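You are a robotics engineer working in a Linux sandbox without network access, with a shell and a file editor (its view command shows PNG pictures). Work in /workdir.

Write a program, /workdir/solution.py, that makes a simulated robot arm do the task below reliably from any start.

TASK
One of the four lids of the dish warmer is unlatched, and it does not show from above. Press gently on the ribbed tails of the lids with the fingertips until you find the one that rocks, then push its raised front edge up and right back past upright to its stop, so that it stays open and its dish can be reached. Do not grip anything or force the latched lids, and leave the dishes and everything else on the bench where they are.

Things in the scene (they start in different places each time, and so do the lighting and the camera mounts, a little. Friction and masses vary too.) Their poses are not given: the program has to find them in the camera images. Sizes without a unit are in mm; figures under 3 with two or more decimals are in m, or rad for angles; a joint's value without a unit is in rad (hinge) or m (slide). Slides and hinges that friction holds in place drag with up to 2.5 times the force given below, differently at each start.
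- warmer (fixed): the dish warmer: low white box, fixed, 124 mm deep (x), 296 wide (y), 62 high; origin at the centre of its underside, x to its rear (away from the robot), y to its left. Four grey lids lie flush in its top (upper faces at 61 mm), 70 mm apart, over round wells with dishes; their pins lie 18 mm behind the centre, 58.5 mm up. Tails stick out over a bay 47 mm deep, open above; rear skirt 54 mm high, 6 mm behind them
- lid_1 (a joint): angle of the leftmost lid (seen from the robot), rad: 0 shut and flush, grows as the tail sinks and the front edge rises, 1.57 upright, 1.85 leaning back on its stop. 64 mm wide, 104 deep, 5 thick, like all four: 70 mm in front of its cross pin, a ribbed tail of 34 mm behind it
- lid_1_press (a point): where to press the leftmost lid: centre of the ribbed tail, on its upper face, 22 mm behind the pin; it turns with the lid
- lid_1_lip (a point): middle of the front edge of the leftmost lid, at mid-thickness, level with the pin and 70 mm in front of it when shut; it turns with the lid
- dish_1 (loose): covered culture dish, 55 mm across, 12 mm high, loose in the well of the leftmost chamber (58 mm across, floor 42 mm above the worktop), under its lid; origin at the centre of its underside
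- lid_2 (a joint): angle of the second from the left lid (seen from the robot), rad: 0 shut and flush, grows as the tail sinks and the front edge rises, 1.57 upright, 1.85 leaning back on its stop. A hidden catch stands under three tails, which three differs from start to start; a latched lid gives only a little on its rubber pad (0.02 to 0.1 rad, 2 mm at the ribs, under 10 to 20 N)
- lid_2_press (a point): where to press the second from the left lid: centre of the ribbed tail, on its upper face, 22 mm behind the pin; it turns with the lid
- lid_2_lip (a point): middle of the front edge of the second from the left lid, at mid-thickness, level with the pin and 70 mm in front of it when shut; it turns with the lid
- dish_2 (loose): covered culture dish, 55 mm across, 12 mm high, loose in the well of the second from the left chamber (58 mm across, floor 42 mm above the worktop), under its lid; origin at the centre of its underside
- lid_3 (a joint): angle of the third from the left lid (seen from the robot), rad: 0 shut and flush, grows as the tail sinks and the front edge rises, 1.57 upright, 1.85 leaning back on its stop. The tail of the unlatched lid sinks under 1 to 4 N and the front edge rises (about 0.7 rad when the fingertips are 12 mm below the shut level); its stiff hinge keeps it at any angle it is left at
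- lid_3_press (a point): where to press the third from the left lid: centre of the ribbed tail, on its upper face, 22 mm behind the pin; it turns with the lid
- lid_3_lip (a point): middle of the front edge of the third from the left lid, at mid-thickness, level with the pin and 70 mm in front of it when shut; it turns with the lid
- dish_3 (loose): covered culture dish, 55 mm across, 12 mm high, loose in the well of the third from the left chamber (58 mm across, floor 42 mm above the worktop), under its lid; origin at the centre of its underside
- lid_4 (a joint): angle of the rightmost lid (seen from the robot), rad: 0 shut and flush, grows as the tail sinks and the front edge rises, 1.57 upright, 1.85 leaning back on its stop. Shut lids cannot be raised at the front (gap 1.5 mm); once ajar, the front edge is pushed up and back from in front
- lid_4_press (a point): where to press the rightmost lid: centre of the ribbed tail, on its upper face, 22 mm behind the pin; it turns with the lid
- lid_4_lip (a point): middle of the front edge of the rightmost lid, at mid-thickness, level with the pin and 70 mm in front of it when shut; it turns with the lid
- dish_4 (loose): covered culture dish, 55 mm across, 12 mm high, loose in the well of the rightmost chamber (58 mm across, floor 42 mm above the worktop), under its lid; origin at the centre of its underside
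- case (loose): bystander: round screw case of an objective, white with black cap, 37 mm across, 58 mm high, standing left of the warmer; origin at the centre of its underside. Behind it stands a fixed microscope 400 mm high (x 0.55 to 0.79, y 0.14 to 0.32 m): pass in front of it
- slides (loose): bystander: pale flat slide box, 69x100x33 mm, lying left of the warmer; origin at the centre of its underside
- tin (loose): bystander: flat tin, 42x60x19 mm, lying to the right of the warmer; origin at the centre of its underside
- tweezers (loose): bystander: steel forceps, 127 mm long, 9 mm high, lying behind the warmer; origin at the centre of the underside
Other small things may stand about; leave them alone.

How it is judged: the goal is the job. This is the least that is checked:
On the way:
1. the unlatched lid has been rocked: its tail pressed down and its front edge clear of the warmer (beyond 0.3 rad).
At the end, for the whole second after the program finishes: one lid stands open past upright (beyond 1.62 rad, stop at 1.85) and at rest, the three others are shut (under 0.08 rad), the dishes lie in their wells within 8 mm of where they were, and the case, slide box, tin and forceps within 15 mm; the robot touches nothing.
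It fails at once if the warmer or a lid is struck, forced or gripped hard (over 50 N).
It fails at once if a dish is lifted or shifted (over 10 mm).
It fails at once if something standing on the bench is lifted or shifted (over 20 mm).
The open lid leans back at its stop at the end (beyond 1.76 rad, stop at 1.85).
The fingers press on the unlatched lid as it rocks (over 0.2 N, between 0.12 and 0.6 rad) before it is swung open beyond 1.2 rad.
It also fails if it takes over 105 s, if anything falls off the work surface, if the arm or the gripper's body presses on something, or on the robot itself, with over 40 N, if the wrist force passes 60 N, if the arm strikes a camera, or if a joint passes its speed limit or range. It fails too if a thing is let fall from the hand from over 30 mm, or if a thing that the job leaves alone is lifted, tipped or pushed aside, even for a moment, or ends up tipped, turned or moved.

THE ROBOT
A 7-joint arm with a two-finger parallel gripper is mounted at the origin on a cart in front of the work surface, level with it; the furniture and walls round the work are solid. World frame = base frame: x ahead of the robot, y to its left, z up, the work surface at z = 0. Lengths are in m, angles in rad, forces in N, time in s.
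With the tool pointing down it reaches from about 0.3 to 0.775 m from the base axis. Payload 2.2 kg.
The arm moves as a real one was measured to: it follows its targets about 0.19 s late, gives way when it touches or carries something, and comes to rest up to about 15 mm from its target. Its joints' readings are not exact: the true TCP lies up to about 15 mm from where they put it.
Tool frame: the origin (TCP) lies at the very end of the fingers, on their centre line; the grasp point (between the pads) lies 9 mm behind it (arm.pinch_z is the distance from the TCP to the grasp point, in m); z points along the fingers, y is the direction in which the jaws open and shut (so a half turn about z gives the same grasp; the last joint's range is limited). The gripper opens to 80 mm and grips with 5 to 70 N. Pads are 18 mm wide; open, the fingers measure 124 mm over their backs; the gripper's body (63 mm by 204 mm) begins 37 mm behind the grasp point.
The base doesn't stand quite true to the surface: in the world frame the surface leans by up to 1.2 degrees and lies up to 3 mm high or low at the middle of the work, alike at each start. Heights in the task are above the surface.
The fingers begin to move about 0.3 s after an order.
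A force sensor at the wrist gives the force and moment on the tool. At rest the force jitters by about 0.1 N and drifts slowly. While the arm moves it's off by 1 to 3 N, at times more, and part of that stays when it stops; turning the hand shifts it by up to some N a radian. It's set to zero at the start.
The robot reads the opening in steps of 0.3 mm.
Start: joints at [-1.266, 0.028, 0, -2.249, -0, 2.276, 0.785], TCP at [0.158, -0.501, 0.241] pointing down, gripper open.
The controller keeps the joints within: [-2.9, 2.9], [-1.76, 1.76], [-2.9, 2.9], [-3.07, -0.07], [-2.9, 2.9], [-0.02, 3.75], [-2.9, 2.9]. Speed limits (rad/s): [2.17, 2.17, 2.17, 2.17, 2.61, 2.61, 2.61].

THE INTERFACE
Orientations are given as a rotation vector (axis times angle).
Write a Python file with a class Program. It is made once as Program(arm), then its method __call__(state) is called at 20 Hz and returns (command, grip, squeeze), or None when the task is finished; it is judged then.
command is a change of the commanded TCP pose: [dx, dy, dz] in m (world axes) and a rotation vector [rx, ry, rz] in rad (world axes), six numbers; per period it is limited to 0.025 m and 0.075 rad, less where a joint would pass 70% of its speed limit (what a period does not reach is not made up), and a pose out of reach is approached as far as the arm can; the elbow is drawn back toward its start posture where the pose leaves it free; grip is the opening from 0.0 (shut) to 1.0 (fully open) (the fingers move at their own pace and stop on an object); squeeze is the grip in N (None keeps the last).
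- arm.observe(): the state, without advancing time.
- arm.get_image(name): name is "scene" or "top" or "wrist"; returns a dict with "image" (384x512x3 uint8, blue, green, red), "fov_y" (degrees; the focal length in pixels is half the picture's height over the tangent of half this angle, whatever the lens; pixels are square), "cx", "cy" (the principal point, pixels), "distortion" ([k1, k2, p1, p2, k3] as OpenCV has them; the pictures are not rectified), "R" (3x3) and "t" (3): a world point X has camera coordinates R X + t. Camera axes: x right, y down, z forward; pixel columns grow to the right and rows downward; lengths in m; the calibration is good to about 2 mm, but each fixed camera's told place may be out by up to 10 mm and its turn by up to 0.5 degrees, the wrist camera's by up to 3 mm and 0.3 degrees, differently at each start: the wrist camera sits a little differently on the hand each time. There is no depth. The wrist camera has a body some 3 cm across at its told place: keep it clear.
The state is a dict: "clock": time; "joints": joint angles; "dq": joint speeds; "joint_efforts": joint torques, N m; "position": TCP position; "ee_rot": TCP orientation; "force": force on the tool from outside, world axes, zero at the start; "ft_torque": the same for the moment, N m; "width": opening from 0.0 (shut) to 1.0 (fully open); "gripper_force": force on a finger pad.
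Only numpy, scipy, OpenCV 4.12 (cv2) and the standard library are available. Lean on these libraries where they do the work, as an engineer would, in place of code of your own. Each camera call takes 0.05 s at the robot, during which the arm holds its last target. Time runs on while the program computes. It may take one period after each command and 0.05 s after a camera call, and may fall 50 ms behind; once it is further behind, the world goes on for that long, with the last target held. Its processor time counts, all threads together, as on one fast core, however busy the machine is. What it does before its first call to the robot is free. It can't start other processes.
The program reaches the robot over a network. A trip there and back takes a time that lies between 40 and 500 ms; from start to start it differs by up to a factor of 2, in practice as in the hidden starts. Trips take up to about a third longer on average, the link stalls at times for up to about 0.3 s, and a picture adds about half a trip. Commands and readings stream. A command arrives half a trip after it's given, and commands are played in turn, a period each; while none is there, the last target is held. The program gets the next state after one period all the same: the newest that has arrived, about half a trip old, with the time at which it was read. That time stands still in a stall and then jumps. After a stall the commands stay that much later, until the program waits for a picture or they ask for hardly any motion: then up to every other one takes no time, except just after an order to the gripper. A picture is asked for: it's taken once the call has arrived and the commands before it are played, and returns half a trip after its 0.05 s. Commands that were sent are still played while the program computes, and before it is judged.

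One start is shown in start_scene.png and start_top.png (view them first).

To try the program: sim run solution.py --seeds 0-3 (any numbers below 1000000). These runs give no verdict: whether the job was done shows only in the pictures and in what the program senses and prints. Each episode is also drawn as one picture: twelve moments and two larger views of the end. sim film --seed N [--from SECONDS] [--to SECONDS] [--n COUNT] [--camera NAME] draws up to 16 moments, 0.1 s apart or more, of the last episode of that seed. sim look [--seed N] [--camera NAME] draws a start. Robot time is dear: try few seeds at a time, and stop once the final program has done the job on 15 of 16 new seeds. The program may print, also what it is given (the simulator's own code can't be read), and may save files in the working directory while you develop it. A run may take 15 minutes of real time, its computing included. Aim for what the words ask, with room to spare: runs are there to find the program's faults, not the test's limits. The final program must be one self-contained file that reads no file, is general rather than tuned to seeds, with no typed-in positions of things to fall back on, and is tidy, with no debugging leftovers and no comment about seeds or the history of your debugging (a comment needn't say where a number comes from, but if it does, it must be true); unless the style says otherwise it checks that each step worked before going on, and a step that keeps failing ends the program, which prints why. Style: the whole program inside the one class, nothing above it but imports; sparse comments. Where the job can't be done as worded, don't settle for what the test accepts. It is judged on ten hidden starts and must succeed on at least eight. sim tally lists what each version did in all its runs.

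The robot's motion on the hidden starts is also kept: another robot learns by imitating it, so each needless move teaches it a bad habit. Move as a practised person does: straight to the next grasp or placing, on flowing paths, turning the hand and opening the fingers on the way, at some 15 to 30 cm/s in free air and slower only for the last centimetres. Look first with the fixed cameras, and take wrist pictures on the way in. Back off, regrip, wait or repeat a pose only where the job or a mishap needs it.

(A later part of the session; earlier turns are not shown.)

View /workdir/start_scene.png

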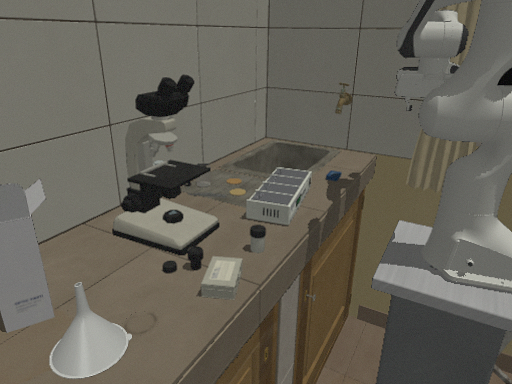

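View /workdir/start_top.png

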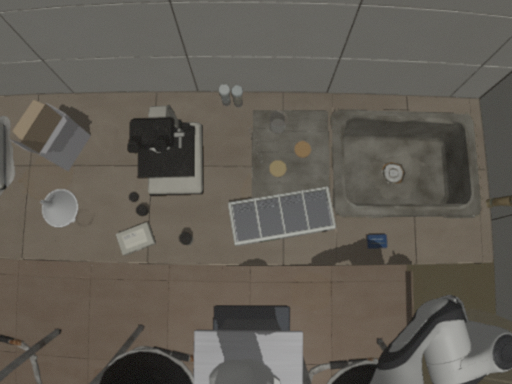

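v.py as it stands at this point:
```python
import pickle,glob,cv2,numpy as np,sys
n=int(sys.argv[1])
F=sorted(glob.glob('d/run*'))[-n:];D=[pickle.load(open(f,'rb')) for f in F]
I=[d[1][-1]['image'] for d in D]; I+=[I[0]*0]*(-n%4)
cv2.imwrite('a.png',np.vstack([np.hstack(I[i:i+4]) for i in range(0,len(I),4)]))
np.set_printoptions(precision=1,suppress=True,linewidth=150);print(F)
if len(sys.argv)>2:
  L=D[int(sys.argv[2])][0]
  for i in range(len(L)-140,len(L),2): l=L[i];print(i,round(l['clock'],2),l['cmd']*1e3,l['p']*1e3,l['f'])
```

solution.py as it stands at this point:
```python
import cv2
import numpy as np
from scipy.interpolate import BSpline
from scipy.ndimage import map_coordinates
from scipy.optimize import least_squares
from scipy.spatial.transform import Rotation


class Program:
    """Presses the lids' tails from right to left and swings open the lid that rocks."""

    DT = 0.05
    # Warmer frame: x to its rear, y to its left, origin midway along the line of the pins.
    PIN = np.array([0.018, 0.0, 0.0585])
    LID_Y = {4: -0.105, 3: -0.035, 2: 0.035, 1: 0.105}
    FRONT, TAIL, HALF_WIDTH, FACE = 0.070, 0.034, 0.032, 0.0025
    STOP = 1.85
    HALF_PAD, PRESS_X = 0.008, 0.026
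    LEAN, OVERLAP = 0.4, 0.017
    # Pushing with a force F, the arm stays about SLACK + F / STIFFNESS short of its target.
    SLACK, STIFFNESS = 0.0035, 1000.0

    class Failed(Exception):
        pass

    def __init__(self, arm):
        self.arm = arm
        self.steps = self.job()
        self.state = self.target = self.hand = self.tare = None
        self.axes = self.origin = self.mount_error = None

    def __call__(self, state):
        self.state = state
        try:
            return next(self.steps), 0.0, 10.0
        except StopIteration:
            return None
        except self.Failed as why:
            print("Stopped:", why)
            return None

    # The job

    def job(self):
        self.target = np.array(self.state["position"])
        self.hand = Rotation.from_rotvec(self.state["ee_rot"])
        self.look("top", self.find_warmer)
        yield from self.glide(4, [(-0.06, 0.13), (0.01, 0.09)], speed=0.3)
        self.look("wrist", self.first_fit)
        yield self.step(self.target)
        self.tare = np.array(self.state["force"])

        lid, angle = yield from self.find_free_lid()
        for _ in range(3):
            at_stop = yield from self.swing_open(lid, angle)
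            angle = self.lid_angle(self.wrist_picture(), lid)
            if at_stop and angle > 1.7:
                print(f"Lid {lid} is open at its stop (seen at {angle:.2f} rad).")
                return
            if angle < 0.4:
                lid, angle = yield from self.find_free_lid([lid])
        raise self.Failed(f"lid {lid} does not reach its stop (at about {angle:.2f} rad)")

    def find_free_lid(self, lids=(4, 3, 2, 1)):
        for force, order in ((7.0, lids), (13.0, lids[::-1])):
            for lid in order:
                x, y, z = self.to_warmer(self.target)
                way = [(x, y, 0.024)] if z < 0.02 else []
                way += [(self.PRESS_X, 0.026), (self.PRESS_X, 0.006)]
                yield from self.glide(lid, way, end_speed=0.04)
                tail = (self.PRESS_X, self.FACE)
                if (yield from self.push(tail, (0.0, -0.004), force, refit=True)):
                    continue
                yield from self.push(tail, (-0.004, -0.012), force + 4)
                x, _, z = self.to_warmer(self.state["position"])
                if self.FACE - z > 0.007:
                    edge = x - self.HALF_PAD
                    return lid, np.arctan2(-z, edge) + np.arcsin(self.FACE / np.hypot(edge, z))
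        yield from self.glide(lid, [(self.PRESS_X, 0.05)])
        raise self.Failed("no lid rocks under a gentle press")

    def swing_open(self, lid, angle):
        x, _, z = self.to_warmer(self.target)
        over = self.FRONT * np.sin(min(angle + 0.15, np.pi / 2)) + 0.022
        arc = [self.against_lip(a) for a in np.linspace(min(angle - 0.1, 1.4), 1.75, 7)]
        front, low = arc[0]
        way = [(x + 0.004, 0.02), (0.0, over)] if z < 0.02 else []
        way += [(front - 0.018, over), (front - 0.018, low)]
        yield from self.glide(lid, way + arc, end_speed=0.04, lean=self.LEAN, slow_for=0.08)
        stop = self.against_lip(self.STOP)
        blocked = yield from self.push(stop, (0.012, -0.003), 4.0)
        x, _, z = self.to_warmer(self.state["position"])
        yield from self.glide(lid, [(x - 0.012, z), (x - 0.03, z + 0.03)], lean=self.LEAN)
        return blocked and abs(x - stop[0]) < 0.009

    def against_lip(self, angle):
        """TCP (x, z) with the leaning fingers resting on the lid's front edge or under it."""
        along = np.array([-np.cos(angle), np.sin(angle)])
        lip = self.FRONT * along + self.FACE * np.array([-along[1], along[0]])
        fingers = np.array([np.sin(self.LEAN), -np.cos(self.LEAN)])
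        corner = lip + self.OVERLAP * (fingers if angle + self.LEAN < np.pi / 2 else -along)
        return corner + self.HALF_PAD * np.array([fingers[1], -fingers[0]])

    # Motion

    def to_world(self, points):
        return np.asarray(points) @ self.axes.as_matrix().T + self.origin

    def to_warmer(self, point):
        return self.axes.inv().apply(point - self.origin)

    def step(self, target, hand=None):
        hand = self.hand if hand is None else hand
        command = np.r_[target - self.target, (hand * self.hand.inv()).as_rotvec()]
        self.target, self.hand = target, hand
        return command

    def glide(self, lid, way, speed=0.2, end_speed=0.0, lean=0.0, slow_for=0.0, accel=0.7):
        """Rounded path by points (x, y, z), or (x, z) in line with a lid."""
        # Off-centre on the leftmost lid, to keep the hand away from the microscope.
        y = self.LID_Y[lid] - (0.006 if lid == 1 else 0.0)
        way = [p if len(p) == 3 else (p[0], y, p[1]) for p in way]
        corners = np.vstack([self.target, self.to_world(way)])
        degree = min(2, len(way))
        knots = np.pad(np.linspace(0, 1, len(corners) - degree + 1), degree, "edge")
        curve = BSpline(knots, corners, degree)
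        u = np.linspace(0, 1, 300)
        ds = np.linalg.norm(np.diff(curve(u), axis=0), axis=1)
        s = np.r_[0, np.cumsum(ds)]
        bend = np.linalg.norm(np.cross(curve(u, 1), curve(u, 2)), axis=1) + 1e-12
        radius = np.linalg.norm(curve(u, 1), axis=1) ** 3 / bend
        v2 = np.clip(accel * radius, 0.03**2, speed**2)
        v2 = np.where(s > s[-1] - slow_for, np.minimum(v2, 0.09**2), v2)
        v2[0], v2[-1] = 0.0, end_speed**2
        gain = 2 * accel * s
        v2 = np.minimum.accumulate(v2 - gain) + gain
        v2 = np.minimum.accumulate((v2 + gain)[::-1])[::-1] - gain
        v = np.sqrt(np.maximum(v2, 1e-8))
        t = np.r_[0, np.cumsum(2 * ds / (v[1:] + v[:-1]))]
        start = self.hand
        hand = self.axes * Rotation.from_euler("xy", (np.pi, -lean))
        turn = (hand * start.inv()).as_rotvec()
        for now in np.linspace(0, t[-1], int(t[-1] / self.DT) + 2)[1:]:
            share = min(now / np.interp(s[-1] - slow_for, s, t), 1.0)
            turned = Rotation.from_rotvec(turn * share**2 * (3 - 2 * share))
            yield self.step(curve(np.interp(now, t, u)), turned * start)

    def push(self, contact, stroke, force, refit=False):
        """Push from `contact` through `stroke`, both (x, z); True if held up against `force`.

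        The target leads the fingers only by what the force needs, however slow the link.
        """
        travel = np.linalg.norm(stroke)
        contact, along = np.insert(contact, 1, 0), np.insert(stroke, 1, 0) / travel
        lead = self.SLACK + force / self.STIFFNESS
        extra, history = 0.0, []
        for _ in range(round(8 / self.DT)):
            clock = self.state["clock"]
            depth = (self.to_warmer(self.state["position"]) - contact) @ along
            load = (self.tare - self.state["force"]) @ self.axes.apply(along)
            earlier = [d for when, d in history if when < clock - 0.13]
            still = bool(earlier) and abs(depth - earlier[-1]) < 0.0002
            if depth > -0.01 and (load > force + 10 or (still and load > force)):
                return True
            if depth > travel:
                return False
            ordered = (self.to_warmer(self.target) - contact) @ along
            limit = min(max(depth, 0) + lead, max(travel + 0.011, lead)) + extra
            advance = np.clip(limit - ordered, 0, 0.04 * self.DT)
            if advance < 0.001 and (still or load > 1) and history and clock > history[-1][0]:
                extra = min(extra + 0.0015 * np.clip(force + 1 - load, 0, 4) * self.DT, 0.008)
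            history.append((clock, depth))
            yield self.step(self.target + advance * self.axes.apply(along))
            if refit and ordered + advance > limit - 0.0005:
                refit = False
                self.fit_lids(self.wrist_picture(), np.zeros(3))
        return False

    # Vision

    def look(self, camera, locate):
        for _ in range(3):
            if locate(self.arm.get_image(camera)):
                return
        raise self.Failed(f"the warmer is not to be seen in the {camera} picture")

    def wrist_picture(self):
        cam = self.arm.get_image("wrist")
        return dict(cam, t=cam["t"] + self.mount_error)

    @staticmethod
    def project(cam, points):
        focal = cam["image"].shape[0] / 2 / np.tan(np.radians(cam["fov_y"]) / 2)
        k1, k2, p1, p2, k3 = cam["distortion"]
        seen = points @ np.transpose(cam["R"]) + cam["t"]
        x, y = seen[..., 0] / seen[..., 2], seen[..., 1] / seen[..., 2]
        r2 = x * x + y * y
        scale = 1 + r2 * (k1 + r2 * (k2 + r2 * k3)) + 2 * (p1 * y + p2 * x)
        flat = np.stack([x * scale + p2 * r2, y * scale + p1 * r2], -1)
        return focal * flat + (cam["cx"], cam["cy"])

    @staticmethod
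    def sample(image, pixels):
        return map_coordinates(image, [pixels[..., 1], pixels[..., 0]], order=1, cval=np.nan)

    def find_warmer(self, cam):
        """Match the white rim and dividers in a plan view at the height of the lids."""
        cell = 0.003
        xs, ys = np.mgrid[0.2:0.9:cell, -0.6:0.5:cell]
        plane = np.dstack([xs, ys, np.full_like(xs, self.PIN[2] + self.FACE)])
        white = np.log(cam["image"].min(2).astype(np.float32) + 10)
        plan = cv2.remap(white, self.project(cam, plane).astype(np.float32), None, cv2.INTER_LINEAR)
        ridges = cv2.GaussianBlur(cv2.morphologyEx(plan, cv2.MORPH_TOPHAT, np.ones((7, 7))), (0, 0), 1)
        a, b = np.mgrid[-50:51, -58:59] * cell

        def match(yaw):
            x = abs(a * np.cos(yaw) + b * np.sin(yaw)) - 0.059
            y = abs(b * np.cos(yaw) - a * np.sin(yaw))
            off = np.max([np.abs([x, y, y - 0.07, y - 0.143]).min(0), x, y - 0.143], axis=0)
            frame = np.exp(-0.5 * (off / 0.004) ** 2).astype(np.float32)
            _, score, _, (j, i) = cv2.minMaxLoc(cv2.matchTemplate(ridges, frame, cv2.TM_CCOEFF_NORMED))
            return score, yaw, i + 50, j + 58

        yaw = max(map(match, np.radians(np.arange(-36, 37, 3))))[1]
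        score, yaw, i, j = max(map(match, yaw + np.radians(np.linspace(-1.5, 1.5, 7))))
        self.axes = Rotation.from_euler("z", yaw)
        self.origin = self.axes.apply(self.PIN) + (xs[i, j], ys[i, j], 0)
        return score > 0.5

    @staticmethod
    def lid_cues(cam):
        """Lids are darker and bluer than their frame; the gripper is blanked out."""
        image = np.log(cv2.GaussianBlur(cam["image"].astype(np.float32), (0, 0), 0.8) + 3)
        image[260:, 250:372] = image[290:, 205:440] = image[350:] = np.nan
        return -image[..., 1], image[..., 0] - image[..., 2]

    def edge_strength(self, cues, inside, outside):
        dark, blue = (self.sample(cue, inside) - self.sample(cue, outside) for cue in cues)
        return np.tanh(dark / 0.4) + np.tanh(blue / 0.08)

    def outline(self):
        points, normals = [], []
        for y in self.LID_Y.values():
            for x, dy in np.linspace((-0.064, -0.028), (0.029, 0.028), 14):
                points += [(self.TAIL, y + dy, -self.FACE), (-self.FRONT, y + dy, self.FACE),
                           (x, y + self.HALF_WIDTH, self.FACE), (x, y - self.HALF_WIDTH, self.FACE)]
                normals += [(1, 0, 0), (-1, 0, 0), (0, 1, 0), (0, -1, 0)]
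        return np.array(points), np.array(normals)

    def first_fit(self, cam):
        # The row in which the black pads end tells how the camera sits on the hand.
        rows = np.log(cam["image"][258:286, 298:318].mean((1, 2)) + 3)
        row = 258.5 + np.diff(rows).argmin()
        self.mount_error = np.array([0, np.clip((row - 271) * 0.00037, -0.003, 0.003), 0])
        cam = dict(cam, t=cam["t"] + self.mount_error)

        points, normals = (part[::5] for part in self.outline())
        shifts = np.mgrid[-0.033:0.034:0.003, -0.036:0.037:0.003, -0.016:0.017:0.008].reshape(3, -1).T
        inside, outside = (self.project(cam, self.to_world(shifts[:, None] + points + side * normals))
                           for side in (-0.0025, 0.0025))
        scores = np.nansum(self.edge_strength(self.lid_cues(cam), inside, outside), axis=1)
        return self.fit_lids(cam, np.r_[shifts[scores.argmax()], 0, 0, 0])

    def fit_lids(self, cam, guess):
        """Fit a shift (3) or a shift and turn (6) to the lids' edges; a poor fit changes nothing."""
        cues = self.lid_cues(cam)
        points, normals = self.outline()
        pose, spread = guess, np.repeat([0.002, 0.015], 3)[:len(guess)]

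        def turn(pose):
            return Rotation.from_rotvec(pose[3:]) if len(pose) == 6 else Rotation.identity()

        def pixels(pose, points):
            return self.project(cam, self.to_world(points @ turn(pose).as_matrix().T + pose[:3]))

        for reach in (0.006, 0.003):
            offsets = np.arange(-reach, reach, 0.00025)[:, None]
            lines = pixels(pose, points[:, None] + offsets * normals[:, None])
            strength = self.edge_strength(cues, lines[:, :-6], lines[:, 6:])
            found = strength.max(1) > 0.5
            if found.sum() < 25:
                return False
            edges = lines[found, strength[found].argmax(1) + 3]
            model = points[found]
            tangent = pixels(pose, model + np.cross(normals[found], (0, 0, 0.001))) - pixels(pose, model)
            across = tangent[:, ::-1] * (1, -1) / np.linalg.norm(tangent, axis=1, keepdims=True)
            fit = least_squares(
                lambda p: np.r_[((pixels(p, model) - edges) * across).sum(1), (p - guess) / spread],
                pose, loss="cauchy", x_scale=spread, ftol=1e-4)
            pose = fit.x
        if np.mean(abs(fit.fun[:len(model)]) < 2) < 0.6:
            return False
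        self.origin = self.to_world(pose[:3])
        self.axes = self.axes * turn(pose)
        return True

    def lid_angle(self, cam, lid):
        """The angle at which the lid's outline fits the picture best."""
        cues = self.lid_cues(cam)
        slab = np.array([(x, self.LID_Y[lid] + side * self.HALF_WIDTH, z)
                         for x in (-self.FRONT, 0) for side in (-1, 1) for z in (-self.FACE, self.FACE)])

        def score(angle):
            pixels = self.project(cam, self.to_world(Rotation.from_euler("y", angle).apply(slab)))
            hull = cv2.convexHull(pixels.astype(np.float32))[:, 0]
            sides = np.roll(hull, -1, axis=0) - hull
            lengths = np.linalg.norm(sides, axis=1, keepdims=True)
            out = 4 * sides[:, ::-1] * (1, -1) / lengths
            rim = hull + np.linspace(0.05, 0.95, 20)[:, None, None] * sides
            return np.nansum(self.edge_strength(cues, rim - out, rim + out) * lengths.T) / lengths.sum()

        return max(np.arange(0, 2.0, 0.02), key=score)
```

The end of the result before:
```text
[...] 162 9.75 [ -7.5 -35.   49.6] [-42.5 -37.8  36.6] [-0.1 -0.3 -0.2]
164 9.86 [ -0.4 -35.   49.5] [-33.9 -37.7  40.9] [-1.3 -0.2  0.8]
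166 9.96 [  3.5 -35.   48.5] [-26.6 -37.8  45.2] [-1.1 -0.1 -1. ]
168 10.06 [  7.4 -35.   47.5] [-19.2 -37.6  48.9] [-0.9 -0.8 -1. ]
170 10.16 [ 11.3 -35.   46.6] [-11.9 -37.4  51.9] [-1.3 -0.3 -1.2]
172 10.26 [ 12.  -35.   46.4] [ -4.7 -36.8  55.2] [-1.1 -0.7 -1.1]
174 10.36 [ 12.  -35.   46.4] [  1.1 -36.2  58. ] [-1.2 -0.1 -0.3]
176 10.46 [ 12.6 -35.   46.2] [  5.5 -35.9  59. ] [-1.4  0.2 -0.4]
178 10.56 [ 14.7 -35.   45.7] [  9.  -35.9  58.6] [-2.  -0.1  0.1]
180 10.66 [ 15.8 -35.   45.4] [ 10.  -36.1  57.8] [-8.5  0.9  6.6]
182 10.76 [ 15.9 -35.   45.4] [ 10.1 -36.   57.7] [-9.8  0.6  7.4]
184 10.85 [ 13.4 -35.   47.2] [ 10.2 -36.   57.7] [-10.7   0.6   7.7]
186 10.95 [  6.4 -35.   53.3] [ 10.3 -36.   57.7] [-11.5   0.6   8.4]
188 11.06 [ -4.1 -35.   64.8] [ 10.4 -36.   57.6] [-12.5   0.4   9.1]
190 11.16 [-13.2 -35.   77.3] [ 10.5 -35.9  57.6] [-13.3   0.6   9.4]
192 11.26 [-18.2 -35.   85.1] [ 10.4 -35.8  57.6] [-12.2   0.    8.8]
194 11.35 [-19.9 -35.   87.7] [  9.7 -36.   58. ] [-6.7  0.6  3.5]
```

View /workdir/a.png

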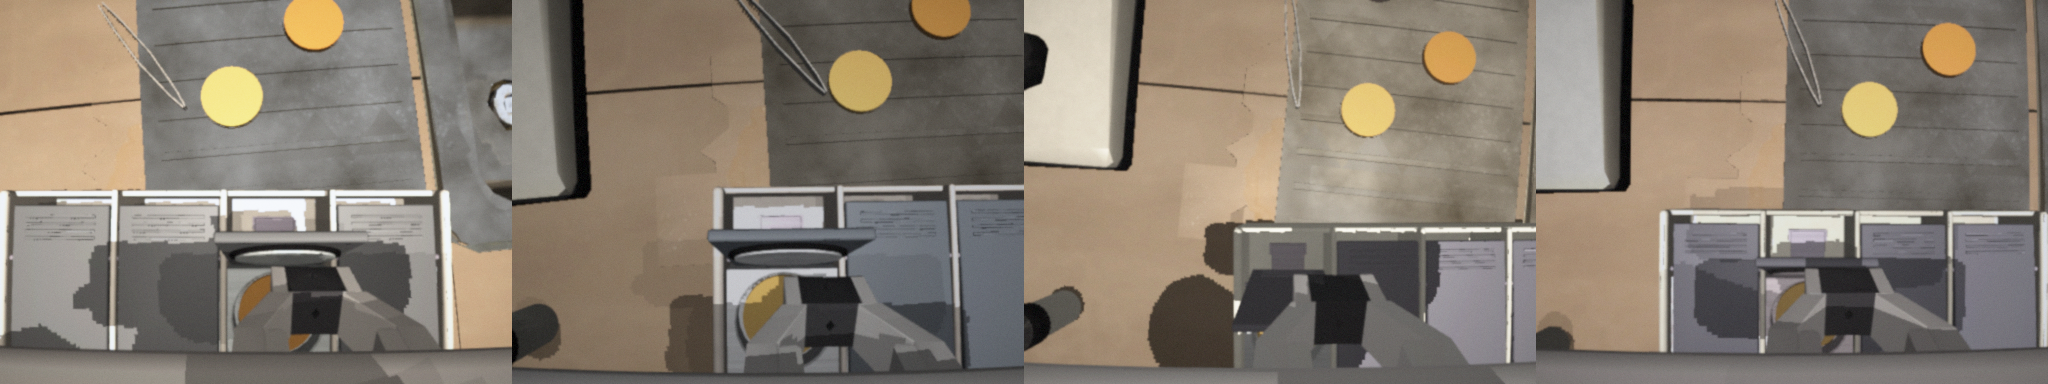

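```bash
cd /workdir; cat > t2.py <<'E'
import pickle,glob,numpy as np,cv2,sys
from solution import Program
np.set_printoptions(precision=2,suppress=True,linewidth=170)
I=[]
for f in sorted(glob.glob('d/run*'))[-int(sys.argv[1]):]:
    L,Ps,lid=pickle.load(open(f,'rb'))
    print(f,'q6max %.2f'%max(l['joints'][5] for l in L),'dq',np.abs([l['dq'] for l in L]).max(0))
    p=Program(None)
    for c in Ps[2:]:
        p.axes,p.origin=c['axes'],c['origin']; c=dict(c,t=c['t']+c['me'])
        if L[c['n']-1]['cmd'][2]>.03: print('   angle',p.lid_angle(c,lid)); continue
        ok=p.fit_lids(c,np.zeros(3)); print('   ',ok,p.axes.inv().apply(p.origin-c['origin'])*1e3)
        im=c['image'].copy()
        for u in p.project(c,p.to_world(p.outline()[0])):
            if abs(u).max()<1000: cv2.circle(im,(int(round(u[0])),int(round(u[1]))),1,(0,255,0) if ok else (0,0,255),-1)
        I.append(im[180:])
I=I[-20:];I+=[I[0]*0]*(-len(I)%4)
cv2.imwrite('a.png',np.vstack([np.hstack(I[i:i+4]) for i in range(0,len(I),4)]))
E
python3 t2.py 7
```

View /workdir/a.png

```text
d/run_1799216132963106384.pkl q6max 2.70 dq [0.42 0.53 0.27 0.54 0.26 0.49 0.24]
    True [-0.19  1.68 -0.36]
   angle 1.86
d/run_1799216135169211032.pkl q6max 2.75 dq [0.39 0.55 0.28 0.56 0.23 0.51 0.27]
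    True [-1.7   3.04 -0.97]
    True [1.89 0.54 1.38]
   angle 1.9000000000000001
d/run_1799216137657225241.pkl q6max 2.73 dq [0.39 0.56 0.27 0.59 0.22 0.46 0.31]
    True [-1.38  1.48  0.12]
    True [1.74 1.09 0.17]
    True [1.9  0.73 0.8 ]
    False [0. 0. 0.]
   angle 1.84
d/run_1799216361698500938.pkl q6max 3.35 dq [1.17 0.64 1.38 0.92 1.64 0.87 1.39]
    True [ 0.6   2.78 -0.67]
    False [0. 0. 0.]
   angle 1.82
d/run_1799216366637153000.pkl q6max 3.40 dq [0.92 0.66 1.14 0.93 0.87 0.93 0.61]
    True [-0.71  2.39 -0.25]
    True [1.55 0.98 0.77]
    False [0. 0. 0.]
    False [0. 0. 0.]
   angle 1.82
d/run_1799216371873643816.pkl q6max 3.14 dq [0.38 0.67 0.37 0.84 1.83 0.68 1.62]
    True [0.63 2.67 0.07]
    True [1.01 0.57 0.68]
    False [0. 0. 0.]
    False [0. 0. 0.]
   angle 1.96
   angle 1.96
   angle 1.96
d/run_1799216372515463545.pkl q6max 3.27 dq [1.13 0.66 1.36 0.9  1.8  0.87 1.5 ]
    True [-0.19  2.08 -0.33]
    True [1.49 0.42 0.86]
    True [-0.04 -0.1  -1.54]
   angle 1.9000000000000001
   angle 1.92
   angle 1.92
```

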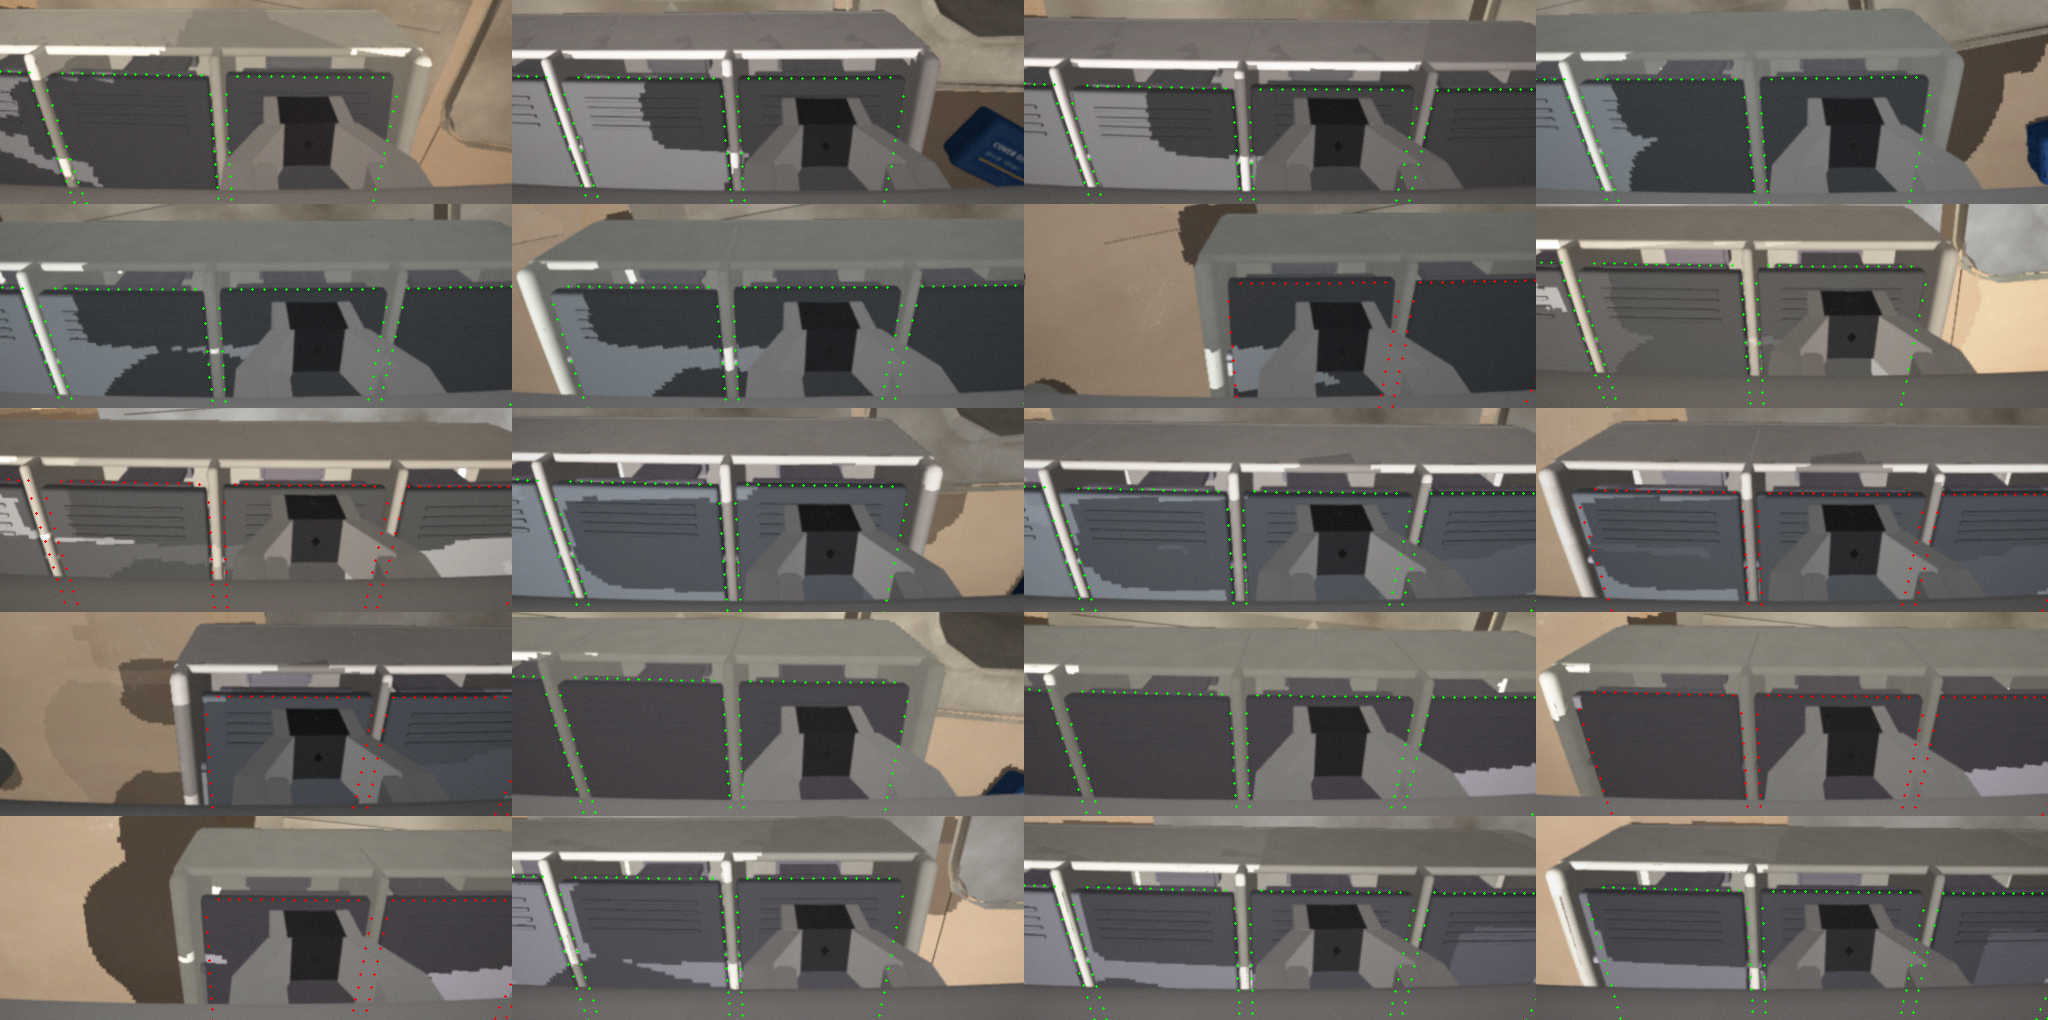

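```bash
cd /workdir; python3 - <<'E'
s=open('solution.py').read()
def cut(a,b,new):
    global s
    i=s.index(a); j=s.index(b,i) if b else len(s); s=s[:i]+new+s[j:]
def rep(a,b):
    global s
    assert a in s,a; s=s.replace(a,b)
rep("    LEAN, OVERLAP = 0.4, 0.017\n","")
rep("HALF_PAD, PRESS_X = 0.008, 0.026","HALF_PAD, PRESS_X, RIBS_Z = 0.008, 0.026, 0.003")
rep("SLACK, STIFFNESS = 0.0035","SLACK, STIFFNESS = 0.002")
cut("    def find_free_lid","    # Motion",'''    def find_free_lid(self, lids=(4, 3, 2, 1)):
        tail = (self.PRESS_X, self.RIBS_Z)
        for force, order in ((7.5, lids), (13.0, lids[::-1])):
            for lid in order:
                x, y, z = self.to_warmer(self.target)
                # Coming from the front, joint friction leaves the arm a little short.
                way, aim = ([(x, y, 0.026)], self.PRESS_X) if z < 0.02 else ([], self.PRESS_X + 0.004)
                yield from self.glide(lid, way + [(aim, 0.028), (aim, 0.007)], end_speed=0.04)
                latched = yield from self.push(tail, (0.0, -0.0045), force, refit=True)
                if latched:
                    continue
                blocked = yield from self.push(tail, (-0.004, -0.012), force + 4)
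                x, _, z = self.to_warmer(self.state["position"])
                if self.RIBS_Z - z > 0.007:
                    # The reading is late: the fingers run on about halfway to their target.
                    z = z if blocked else (z + self.to_warmer(self.target)[2] + self.SLACK) / 2
                    edge = x - self.HALF_PAD
                    return lid, np.arctan2(-z, edge) + np.arcsin(self.FACE / np.hypot(edge, z))
        yield from self.glide(lid, [(self.PRESS_X, 0.05)])
        raise self.Failed("no lid rocks under a gentle press")

    def swing_open(self, lid, angle):
        x, _, z = self.to_warmer(self.target)
        over = self.FRONT * np.sin(min(angle + 0.15, np.pi / 2)) + 0.02
        # The fingers rise faster than the lip, so that their friction lifts it and cannot jam it.
        arc = [self.against_lip(a, overlap) for a, overlap in
               zip(np.linspace(min(angle - 0.15, 1.4), 1.75, 6), (0.03, 0.027, 0.022, 0.019, 0.018, 0.018))]
        front, low = arc[0]
        way = [(x + 0.004, 0.02), (0.0, over)] if z < 0.02 else []
        way += [(front - 0.016, over), (front - 0.016, low)]
        yield from self.glide(lid, way + arc, end_speed=0.04, slow_for=0.075)
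        stop = self.against_lip(self.STOP, 0.015)
        blocked = yield from self.push(stop, (0.012, 0.0), 4.0)
        x, _, z = self.to_warmer(self.state["position"])
        yield from self.glide(lid, [(x - 0.015, z + 0.003), (-0.04, 0.10)])
        return blocked and abs(x - stop[0]) < 0.009

    def against_lip(self, angle, overlap):
        """TCP (x, z) with the fingers against the lid, reaching `overlap` below its front edge."""
        s, c = np.sin(angle), np.cos(angle)
        reach = self.FRONT if c > 0 else self.FRONT - overlap
        return -reach * c - self.FACE * s - self.HALF_PAD, max(self.FRONT * s - overlap, 0.012)

''')
rep("lean=0.0, ","")
rep('''        hand = self.axes * Rotation.from_euler("xy", (np.pi, -lean))
        turn = (hand * start.inv()).as_rotvec()''','''        turn = (self.axes * Rotation.from_euler("x", np.pi) * start.inv()).as_rotvec()''')
cut("            share = min(","            yield self.step(curve","            turned = Rotation.from_rotvec(turn * np.interp(now, t, s) / s[-1])\n")
rep('in line with a lid."""','in line with a lid, squaring the hand."""')
rep("image[260:, 250:372] = image[290:, 205:440] = image[350:]","image[264:, 252:372] = image[300:, 210:440] = image[346:]")
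rep("(0.029, 0.028), 14)","(0.029, 0.028), 24)")
rep("part[::5]","part[::7]")
rep("for reach in (0.006, 0.003)","for reach in (0.0045, 0.0025)")
open('solution.py','w').write(s)
E
python3 t2.py 7 | grep -v q6 | paste -sd' ' ; cat solution.py dbg_tail.py > dbg.py; sim run dbg.py --seeds 3,4,7,8; python3 v.py 4 0
```

View /workdir/a.png

```text
    True [-0.19  1.69 -0.38]    angle 1.86     True [-1.6   2.95 -0.91]     True [1.82 0.47 1.36]    angle 1.9000000000000001     True [-1.44  1.49 -0.03]     True [1.73 0.99 0.22]     True [1.78 0.83 0.71]     True [ 2.51  0.05 -0.79]    angle 1.84     True [ 0.79  2.77 -0.58]     True [0.98 0.89 1.18]    angle 1.82     True [-0.54  2.34 -0.16]     True [1.53 0.91 0.91]     False [0. 0. 0.]     True [3.72 1.7  2.07]    angle 1.82     True [0.33 2.58 0.11]     True [1.02 0.5  0.7 ]     False [0. 0. 0.]     True [2.62 1.61 0.37]    angle 1.96    angle 1.96    angle 1.96     True [-0.09  2.04 -0.32]     True [1.65 0.42 0.91]     True [ 2.2   0.66 -0.01]    angle 1.9000000000000001    angle 1.9000000000000001    angle 1.9000000000000001
seed 3: ran (17.45 s)
  peaks (forces smoothed over 0.04 s; joint_speed as a share of its limit): {'wrist_N': 11.25, 'joint_speed': 0.28}
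  printed:
      fit True [-0.5 -1.7 -1.7] [0.  1.3 0. ]
      fit True [-0.5  2.6 -0. ]
    push True t 3.4-4.4 p [  25.2 -103.4    2.8] cmd [  30.5 -107.6   -6.7] f [-5.2  3.2 10.2]
      fit True [2.2 0.6 0.7]
    push True t 5.3-6.3 p [ 24.3 -35.9   2.4] cmd [ 23.8 -35.6  -7.2] f [-3.2  2.   9.8]
      fit False [0. 0. 0.]
    push True t 7.1-8.2 p [26.1 33.8  2.6] cmd [26.  35.  -6.9] f [-3.6  1.2  9.9]
      fit True [2.8 1.9 0.8]
    push False t 9.0-10.7 p [23.5 96.3 -1.7] cmd [ 23.2  97.1 -15.4] f [-1.   0.8  4.6]
    push False t 10.7-11.6 p [22.4 96.2 -9.1] cmd [ 20.1  97.1 -24.7] f [-1.5  0.8  5.7]
    swing 1 0.95
    push True t 14.0-14.9 p [ 4.3 94.6 52.3] cmd [12.6 99.  50.9] f [-4.8 -0.3  3.5]
    Lid 1 is open at its stop (seen at 1.82 rad).
    d/run_1799216943704074510.pkl
seed 4: ran (52.93 s)
  peaks (forces smoothed over 0.04 s; joint_speed as a share of its limit): {'wrist_N': 59.39, 'joint_speed': 0.3}
  printed:
      fit True [  7.2 -13.6  -3.8] [ 0.  -0.9  0. ]
      fit False [0. 0. 0.]
    push True t 3.7-4.9 p [  24.2 -102.5    4.6] cmd [  30.  -105.    -6.5] f [-6.   1.8 11.3]
      fit True [1.3 2.7 0.5]
    push True t 5.7-6.8 p [ 25.5 -37.3   4.6] cmd [ 24.7 -37.7  -7. ] f [-4.1  1.1 11.4]
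      fit False [0. 0. 0.]
    push False t 7.6-10.1 p [26.1 35.4 -1.5] cmd [ 26.   35.  -17.5] f [-2.   0.4  6.1]
    push False t 10.1-11.3 p [ 26.3  34.8 -11. ] cmd [ 22.7  35.  -27.5] f [0.  0.  5.4]
    swing 2 0.88
    push True t 13.7-15.0 p [ 6.4 31.6 52.5] cmd [15.2 35.  50.9] f [-3.7 -0.7  2. ]
      fit True [ 2.8 -1.   1.2]
    push False t 17.0-25.5 p [ 3.4 34.2 44.7] cmd [27.2 36.  -7.7] f [-25.9   1.2  38.5]
    push False t 25.5-33.5 p [ 3.4 34.2 44.7] cmd [ 26.1  36.  -11.2] f [-25.8   1.2  40. ]
      fit True [0.3 0.1 0.1]
    push False t 34.2-42.7 p [ 3.  34.1 44.6] cmd [ 25.7  34.9 -12.1] f [-24.4   1.2  39.5]
    push False t 42.7-50.7 p [ 3.  34.  44.5] cmd [ 24.2  34.9 -16.4] f [-26.1   1.6  42.4]
    Stopped: no lid rocks under a gentle press
    d/run_1799216990874883780.pkl
seed 7: ran (15.31 s)
  peaks (forces smoothed over 0.04 s; joint_speed as a share of its limit): {'wrist_N': 11.74, 'joint_speed': 0.29}
  printed:
      fit True [ -0.1 -10.5  -1.6] [0.  1.3 0. ]
      fit True [-1.5  2.6 -0.4]
    push True t 3.5-4.4 p [  25.3 -106.1    2.7] cmd [  31.5 -107.6   -6.8] f [-6.2  1.3  9.9]
      fit True [1.7 0.7 1.1]
    push True t 5.3-6.2 p [ 24.5 -36.4   2.2] cmd [ 24.3 -35.7  -7.6] f [-3.9  0.9 10. ]
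      fit True [1.6 0.8 0.8]
    push False t 7.1-8.4 p [23.2 33.3 -1.8] cmd [ 24.4  34.2 -13.9] f [-0.5  0.4  3.4]
    push False t 8.4-9.2 p [22.3 33.3 -9.4] cmd [ 21.1  34.2 -23.8] f [-0.4  0.3  3.5]
    swing 2 0.95
    push True t 11.4-12.6 p [ 5.  33.2 51.9] cmd [13.1 35.  50.9] f [-4.8 -0.4  2.6]
    Lid 2 is open at its stop (seen at 1.86 rad).
    d/run_1799216941229611521.pkl
seed 8: ran (16.34 s)
  peaks (forces smoothed over 0.04 s; joint_speed as a share of its limit): {'wrist_N': 11.37, 'joint_speed': 0.29}
  printed:
      fit True [ 0.4 -5.1 -2.3] [0.  2.4 0. ]
      fit True [-1.5  2.9  0.1]
    push True t 3.7-4.7 p [  25.8 -104.9    2.5] cmd [  31.5 -107.9   -7. ] f [-5.   2.3 10.1]
      fit True [1.8 0.8 0.9]
    push True t 5.5-6.5 p [ 24.7 -36.5   2.7] cmd [ 24.2 -35.8  -7.4] f [-3.3  1.3 10.4]
      fit True [1.2 0.3 0.5]
    push False t 7.4-9.3 p [25.1 33.9 -1.5] cmd [ 24.8  34.7 -16.1] f [-1.   0.9  5.3]
    push False t 9.3-10.3 p [ 24.8  33.7 -10.3] cmd [ 21.5  34.7 -26.1] f [0.1 0.3 5.8]
    swing 2 0.9
    push True t 12.8-13.7 p [ 4.1 30.4 52.3] cmd [12.7 35.  50.9] f [-4.3 -0.   3.2]
    Lid 2 is open at its stop (seen at 1.82 rad).
    d/run_1799216948553181359.pkl
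seed 3 drawn, picture: /workdir/pics/film_22_3.png
seed 4 drawn, picture: /workdir/pics/film_22_4.png
seed 7 drawn, picture: /workdir/pics/film_22_7.png
seed 8 drawn, picture: /workdir/pics/film_22_8.png
4 run
['d/run_1799216941229611521.pkl', 'd/run_1799216943704074510.pkl', 'd/run_1799216948553181359.pkl', 'd/run_1799216990874883780.pkl']
91 5.58 [ 26.  -35.   -6.5] [ 30.9 -34.4  15. ] [-0.5  1.4 -0.1]
93 6.07 [ 24.3 -35.7  -7.6] [ 24.5 -36.4   2.2] [-4.   0.8 10.4]
95 6.17 [ 24.3 -35.7  -7.6] [ 24.5 -36.4   2.2] [-3.9  0.9 10. ]
97 6.27 [ 24.3 -35.6  -4.2] [ 24.5 -36.4   2.2] [-3.9  0.8 10.3]
99 6.37 [ 24.3 -34.    5.7] [ 24.5 -36.4   2.2] [-3.8  1.1 10.1]
101 6.47 [ 24.5 -27.3  17.4] [ 24.5 -36.4   2.2] [-3.9  0.7 10.3]
103 6.57 [ 24.8 -15.3  24.6] [ 24.5 -36.4   2.2] [-3.7  0.6  9.5]
105 6.67 [25.2  3.  27. ] [ 24.6 -36.4   2.4] [-2.5  0.2  5.7]
107 6.77 [25.7 20.9 24.8] [ 25.  -36.1   3.1] [-0.5 -0.5  0.2]
109 6.87 [25.9 31.1 18.5] [ 26.9 -33.3   6.3] [-0.8 -0.7 -0.1]
111 6.97 [26.  34.8  9.8] [ 30.5 -26.   12.4] [-0.8 -1.2  0.9]
113 7.07 [26. 35.  5.] [ 33.3 -12.5  18.3] [-0.7 -1.2  0.9]
115 7.17 [26. 35.  1.] [34.8  6.1 21.3] [-0.2 -0.2  0.8]
117 7.27 [26. 35. -3.] [33.4 23.8 20.4] [0.2 0.9 1.1]
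119 7.37 [26.  35.  -6.5] [30.2 35.1 17.2] [-0.5  1.7  0.6]
121 7.85 [24.4 34.2 -9.3] [23.4 33.3 -0. ] [-0.3  0.7  3. ]
123 7.95 [24.4 34.2 -9.9] [23.3 33.3 -0.1] [-0.6  0.6  3.1]
125 8.05 [ 24.4  34.2 -10.5] [23.3 33.3 -0.1] [-0.5  0.7  3.2]
127 8.15 [ 24.4  34.2 -11.1] [23.3 33.3 -0.1] [-0.5  0.9  2.9]
129 8.25 [ 24.4  34.2 -12. ] [23.4 33.3 -0.4] [-0.6  0.6  3.3]
131 8.35 [ 24.4  34.2 -13.3] [23.3 33.3 -1.1] [-0.2  0.3  3.1]
133 8.45 [ 23.8  34.2 -15.8] [23.2 33.3 -1.8] [-0.5  0.5  3.5]
135 8.55 [ 23.4  34.2 -17.1] [23.1 33.3 -2.5] [-0.4  0.4  3.6]
137 8.64 [ 23.   34.2 -18.2] [23.  33.4 -3.1] [-0.6  0.4  3.5]
139 8.75 [ 22.5  34.2 -19.7] [22.9 33.4 -4. ] [-1.   0.3  3.9]
141 8.85 [ 21.9  34.2 -21.4] [22.6 33.4 -5.2] [-1.4  0.5  4.6]
143 8.95 [ 21.4  34.2 -22.9] [22.3 33.4 -6.6] [-1.   0.2  4.3]
145 9.04 [ 21.2  34.2 -23.5] [22.4 33.3 -7.9] [-0.7  0.4  4.3]
147 9.15 [ 21.3  34.3 -22.3] [22.3 33.3 -9.4] [-0.7  0.3  4.2]
149 9.25 [ 21.7  34.4 -16.1] [ 22.3  33.2 -11. ] [-0.   0.2  3.3]
151 9.35 [22.1 34.6 -2.5] [ 22.3  33.1 -12.8] [0.1 0.1 3.2]
153 9.45 [21.  34.8 16.6] [ 22.   33.1 -14.4] [-0.2  0.1  2.8]
155 9.55 [17.5 35.  36. ] [ 21.8  33.1 -15.2] [-0.   0.1  2.5]
157 9.65 [11.1 35.  54.6] [ 22.   33.1 -15.1] [-0.5 -0.2  0.8]
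159 9.75 [ 0.5 35.  69.3] [ 23.2  33.4 -12.9] [-0.8  0.  -0.9]
161 9.85 [-14.3  35.   78.4] [25.9 33.4 -4.3] [ 0.   0.2 -0.9]
163 9.95 [-33.3  35.   82.2] [28.  33.2 11.4] [ 0.3 -0.5  0. ]
165 10.05 [-52.5  35.   80.6] [27.9 33.  31.5] [ 0.5  0.1 -0.1]
167 10.15 [-65.7  35.   74.3] [23.  32.9 51.1] [ 0.3 -0.5  0.5]
169 10.25 [-72.8  35.   63.6] [12.3 33.  66. ] [0.4 0.4 1. ]
171 10.35 [-74.7  35.   47.1] [-4.  33.2 74.1] [-0.2  0.2  0.4]
173 10.45 [-73.4  35.   30.5] [-25.3  33.3  75.9] [ 0.1 -0.1  1.1]
175 10.55 [-69.8  35.   21.4] [-45.3  33.4  73.3] [-1.  -0.6  1.8]
177 10.65 [-64.3  35.   20.2] [-59.6  33.6  67. ] [-1.5  0.4  1.7]
179 10.75 [-56.2  35.   23.4] [-68.8  33.9  57.3] [-1.5 -0.1  0.6]
181 10.85 [-50.   35.   29.8] [-73.4  34.1  45.7] [-1.4  0.3  0.8]
183 10.95 [-43.8  35.   36.1] [-74.3  34.1  34. ] [-0.3 -0.  -0.6]
185 11.05 [-37.2  35.   42. ] [-73.3  34.   25.6] [-1.   0.4 -0.7]
187 11.15 [-29.7  35.   46.7] [-67.1  33.9  23.5] [-1.  -0.  -0.7]
189 11.25 [-21.4  35.   50. ] [-57.4  34.   26.5] [-0.8 -0.2  0.3]
191 11.35 [-12.7  35.   51.4] [-49.   34.1  31.7] [-0.5 -0.2  0.4]
193 11.37 [-4.  35.  51.1] [-47.7  34.1  32.6] [-0.5  0.1 -0.1]
195 11.37 [ 0.8 35.  50.9] [-47.7  34.1  32.6] [-0.5  0.1 -0.1]
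197 11.65 [ 4.8 35.  50.9] [-28.5  33.9  47. ] [-0.4  0.3  0. ]
199 11.75 [ 8.8 35.  50.9] [-24.   33.9  50.4] [-0.5 -0.4  0.4]
201 11.84 [10.8 35.  50.9] [-22.5  33.9  51.4] [-0.8 -0.3 -0.1]
203 11.93 [11.  35.  50.9] [-21.1  33.8  51.7] [-1.1 -0.2 -0.3]
205 12.05 [11.3 35.  50.9] [-14.7  33.7  52.9] [-1.3  0.1 -0.4]
207 12.15 [11.6 35.  50.9] [-8.1 33.6 53.4] [-1.1 -0.2  0.1]
209 12.25 [11.9 35.  50.9] [-2.5 33.5 53.2] [-0.8 -0.2  0.5]
211 12.34 [12.2 35.  50.9] [ 1.6 33.4 52.7] [-1.3 -0.1 -0.1]
213 12.45 [13.  35.  50.9] [ 5.  33.2 51.8] [-4.8 -0.5  3.4]
215 12.55 [13.1 35.  50.9] [ 5.  33.2 51.9] [-4.8 -0.4  2.6]
217 12.64 [10.1 35.  51.6] [ 5.  33.2 51.9] [-4.2 -0.1  2.3]
219 12.75 [ 1.7 35.  55.2] [ 5.  33.2 51.9] [-4.3 -0.3  2.3]
221 12.85 [-10.7  35.   64.2] [ 5.  33.2 52. ] [-4.2 -0.1  2.2]
223 12.95 [-23.6  35.   77.8] [ 5.  33.2 52. ] [-4.2 -0.   2. ]
225 13.05 [-33.   35.   89.9] [ 5.  33.2 52. ] [-4.4 -0.1  2. ]
227 13.15 [-38.3  35.   97.4] [ 5.  33.1 52. ] [-4.5 -0.1  2.1]
229 13.25 [-40.  35. 100.] [ 5.  33.2 52. ] [-4.2 -0.2  2.2]
```

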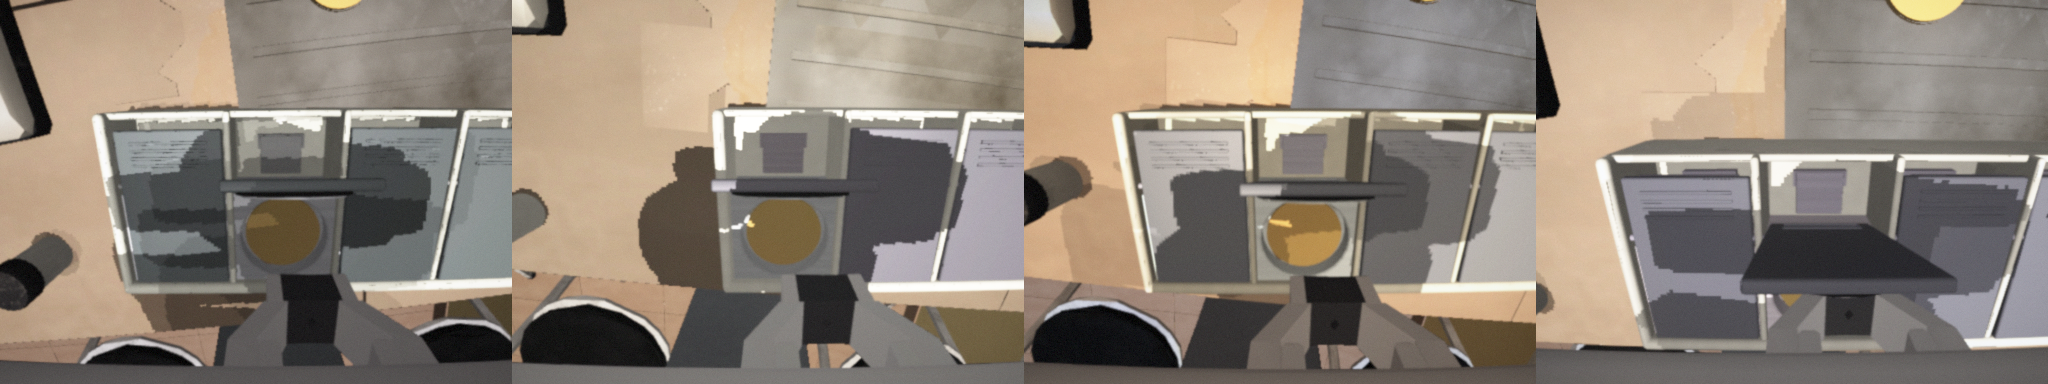

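```bash
cd /workdir; python3 - <<'E'
s=open('solution.py').read()
def cut(a,b,new):
    global s
    i=s.index(a); j=s.index(b,i) if b else len(s); s=s[:i]+new+s[j:]
def rep(a,b):
    global s
    assert a in s,a; s=s.replace(a,b)
rep('''            if angle < 0.4:
                lid, angle = yield from self.find_free_lid([lid])
''','')
rep('''            angle = self.lid_angle(self.wrist_picture(), lid)
            if at_stop and angle > 1.7:
                print(f"Lid {lid} is open at its stop (seen at {angle:.2f} rad).")
                return
''','''            seen = self.lid_angle(self.wrist_picture(), lid)
            if at_stop and seen > 1.7:
                print(f"Lid {lid} is open at its stop (seen at {seen:.2f} rad).")
                return
            angle = max(seen, 0.6)
''')
rep('does not reach its stop (at about {angle:.2f} rad)','is not confirmed at its stop (felt: {at_stop}, seen: {seen:.2f} rad)')
rep("find_free_lid(self, lids=(4, 3, 2, 1))","find_free_lid(self)")
rep("((7.5, lids), (13.0, lids[::-1]))","((7.5, (4, 3, 2, 1)), (12.0, (1, 2, 3, 4)))")
rep("        over = self.FRONT * np.sin(min(angle + 0.15, np.pi / 2)) + 0.02\n","        over = max(self.FRONT * np.sin(min(angle + 0.15, np.pi / 2)) + 0.02, z)\n")
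rep("if depth > -0.01 and (load > force + 10 or (still and load > force)):","if load > force + 10 or (still and load > force):")
rep('''        try:
            return next''','''        if self.tare is not None and np.linalg.norm(state["force"] - self.tare) > self.MAX_FORCE:
            self.tare, self.steps = None, self.back_off()
        try:
            return next''')
rep("    # Pushing with","    MAX_FORCE = 28.0\n    # Pushing with")
rep("    def against_lip",'''    def back_off(self):
        yield from self.glide(None, [self.to_warmer(self.state["position"]) + (0, 0, 0.04)])
        raise self.Failed("the hand met an unexpectedly large force")

    def against_lip''')
rep("        y = self.LID_Y[lid] - (","        y = self.LID_Y.get(lid, 0.0) - (")
cut("    def lid_angle",None,'''    def lid_angle(self, cam, lid):
        """The angle at which the lid's outline and even colour fit the picture best."""
        cues = self.lid_cues(cam)
        shut = [(x, y + dy, self.FACE) for other, y in self.LID_Y.items() if other != lid
                for x in np.linspace(-0.05, 0.02, 8) for dy in (-0.02, 0, 0.02)]
        tint = np.nanmedian(self.sample(cues[1], self.project(cam, self.to_world(shut))))
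        unlike = np.nan_to_num(np.tanh(((cues[1] - tint) / 0.08) ** 2), nan=0.3)
        slab = np.array([(x, self.LID_Y[lid] + side * self.HALF_WIDTH, z)
                         for x in (-self.FRONT, self.TAIL) for side in (-1, 1) for z in (-self.FACE, self.FACE)])

        def score(angle):
            pixels = self.project(cam, self.to_world(Rotation.from_euler("y", angle).apply(slab)))
            hull = cv2.convexHull(pixels.astype(np.float32))[:, 0]
            sides = np.roll(hull, -1, axis=0) - hull
            lengths = np.linalg.norm(sides, axis=1, keepdims=True)
            out = 3 * sides[:, ::-1] * (1, -1) / lengths
            rim = hull + np.linspace(0.05, 0.95, 20)[:, None, None] * sides
            edges = np.nansum(self.edge_strength(cues, rim - out, rim + out) * lengths.T) / lengths.sum()
            inside = cv2.fillConvexPoly(np.zeros(unlike.shape, np.uint8), hull.round().astype(np.int32), 1)
            return edges - 2 * cv2.mean(unlike, inside)[0]

        return max(np.arange(0, 2.0, 0.02), key=score)
''')
open('solution.py','w').write(s)
E
cat > t3.py <<'E'
import pickle,glob,numpy as np,cv2,sys
src=open('solution.py').read().replace("return max(np.arange(0, 2.0, 0.02), key=score)","return np.array([score(a) for a in np.arange(0,2,.02)])").replace("        if np.mean(abs(fit","        self.q=(len(model),round(float(np.mean(abs(fit.fun[:len(model)])<2)),2),round(float(np.mean(abs(fit.fun[:len(model)])<3)),2),pose*1e3)\n        if np.mean(abs(fit")
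exec(src)
np.set_printoptions(precision=2,suppress=True,linewidth=170)
for f in sorted(glob.glob('d/run*'))[-int(sys.argv[1]):]:
    L,Ps,lid=pickle.load(open(f,'rb'))
    p=Program(None)
    for c in Ps[2:]:
        p.axes,p.origin=c['axes'],c['origin']; c=dict(c,t=c['t']+c['me'])
        if L[c['n']-1]['cmd'][2]>.03:
            s=p.lid_angle(c,lid);o=p.lid_angle(c,3 if lid!=3 and lid!=1 else 2)
            print(f[-9:],lid,'angle %.2f open %.2f other %.2f | shut neighbour %.2f'%(s.argmax()*.02,s[85:].max(),s[:80].max(),o.argmax()*.02))
        else:
            p.q=None
            if not p.fit_lids(c,np.zeros(3)): print('    refit',p.q)
E
python3 t3.py 11
```

```text
06384.pkl 4 angle 1.86 open 12.37 other 4.96 | shut neighbour 0.02
11032.pkl 3 angle 1.82 open 14.73 other 6.70 | shut neighbour 0.00
25241.pkl 1 angle 1.84 open 12.70 other 4.41 | shut neighbour 0.02
00938.pkl 3 angle 1.82 open 11.90 other 3.24 | shut neighbour 1.38
    refit (66, 0.45, 0.83, array([1.63, 0.14, 0.06]))
53000.pkl 1 angle 1.82 open 12.51 other 3.55 | shut neighbour 1.28
    refit (68, 0.57, 0.9, array([1.78, 0.75, 0.43]))
43816.pkl 1 angle 1.96 open 4.05 other 3.23 | shut neighbour 0.06
43816.pkl 1 angle 1.96 open 4.12 other 3.49 | shut neighbour 0.06
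43816.pkl 1 angle 1.96 open 4.32 other 3.07 | shut neighbour 0.04
63545.pkl 2 angle 1.90 open 11.00 other 5.25 | shut neighbour 0.04
63545.pkl 2 angle 1.90 open 11.23 other 5.01 | shut neighbour 0.04
63545.pkl 2 angle 1.90 open 10.96 other 4.79 | shut neighbour 0.02
11521.pkl 2 angle 1.74 open 8.80 other 8.76 | shut neighbour 0.12
    refit (68, 0.54, 0.93, array([1.84, 0.82, 0.48]))
74510.pkl 1 angle 1.82 open 19.04 other 5.67 | shut neighbour 0.14
81359.pkl 2 angle 1.82 open 17.43 other 6.04 | shut neighbour 0.14
    refit (87, 0.59, 0.79, array([-0.11,  1.92, -0.25]))
    refit (84, 0.57, 0.98, array([1.59, 0.64, 0.51]))
83780.pkl 2 angle 1.92 open 7.60 other 6.14 | shut neighbour 0.02
```

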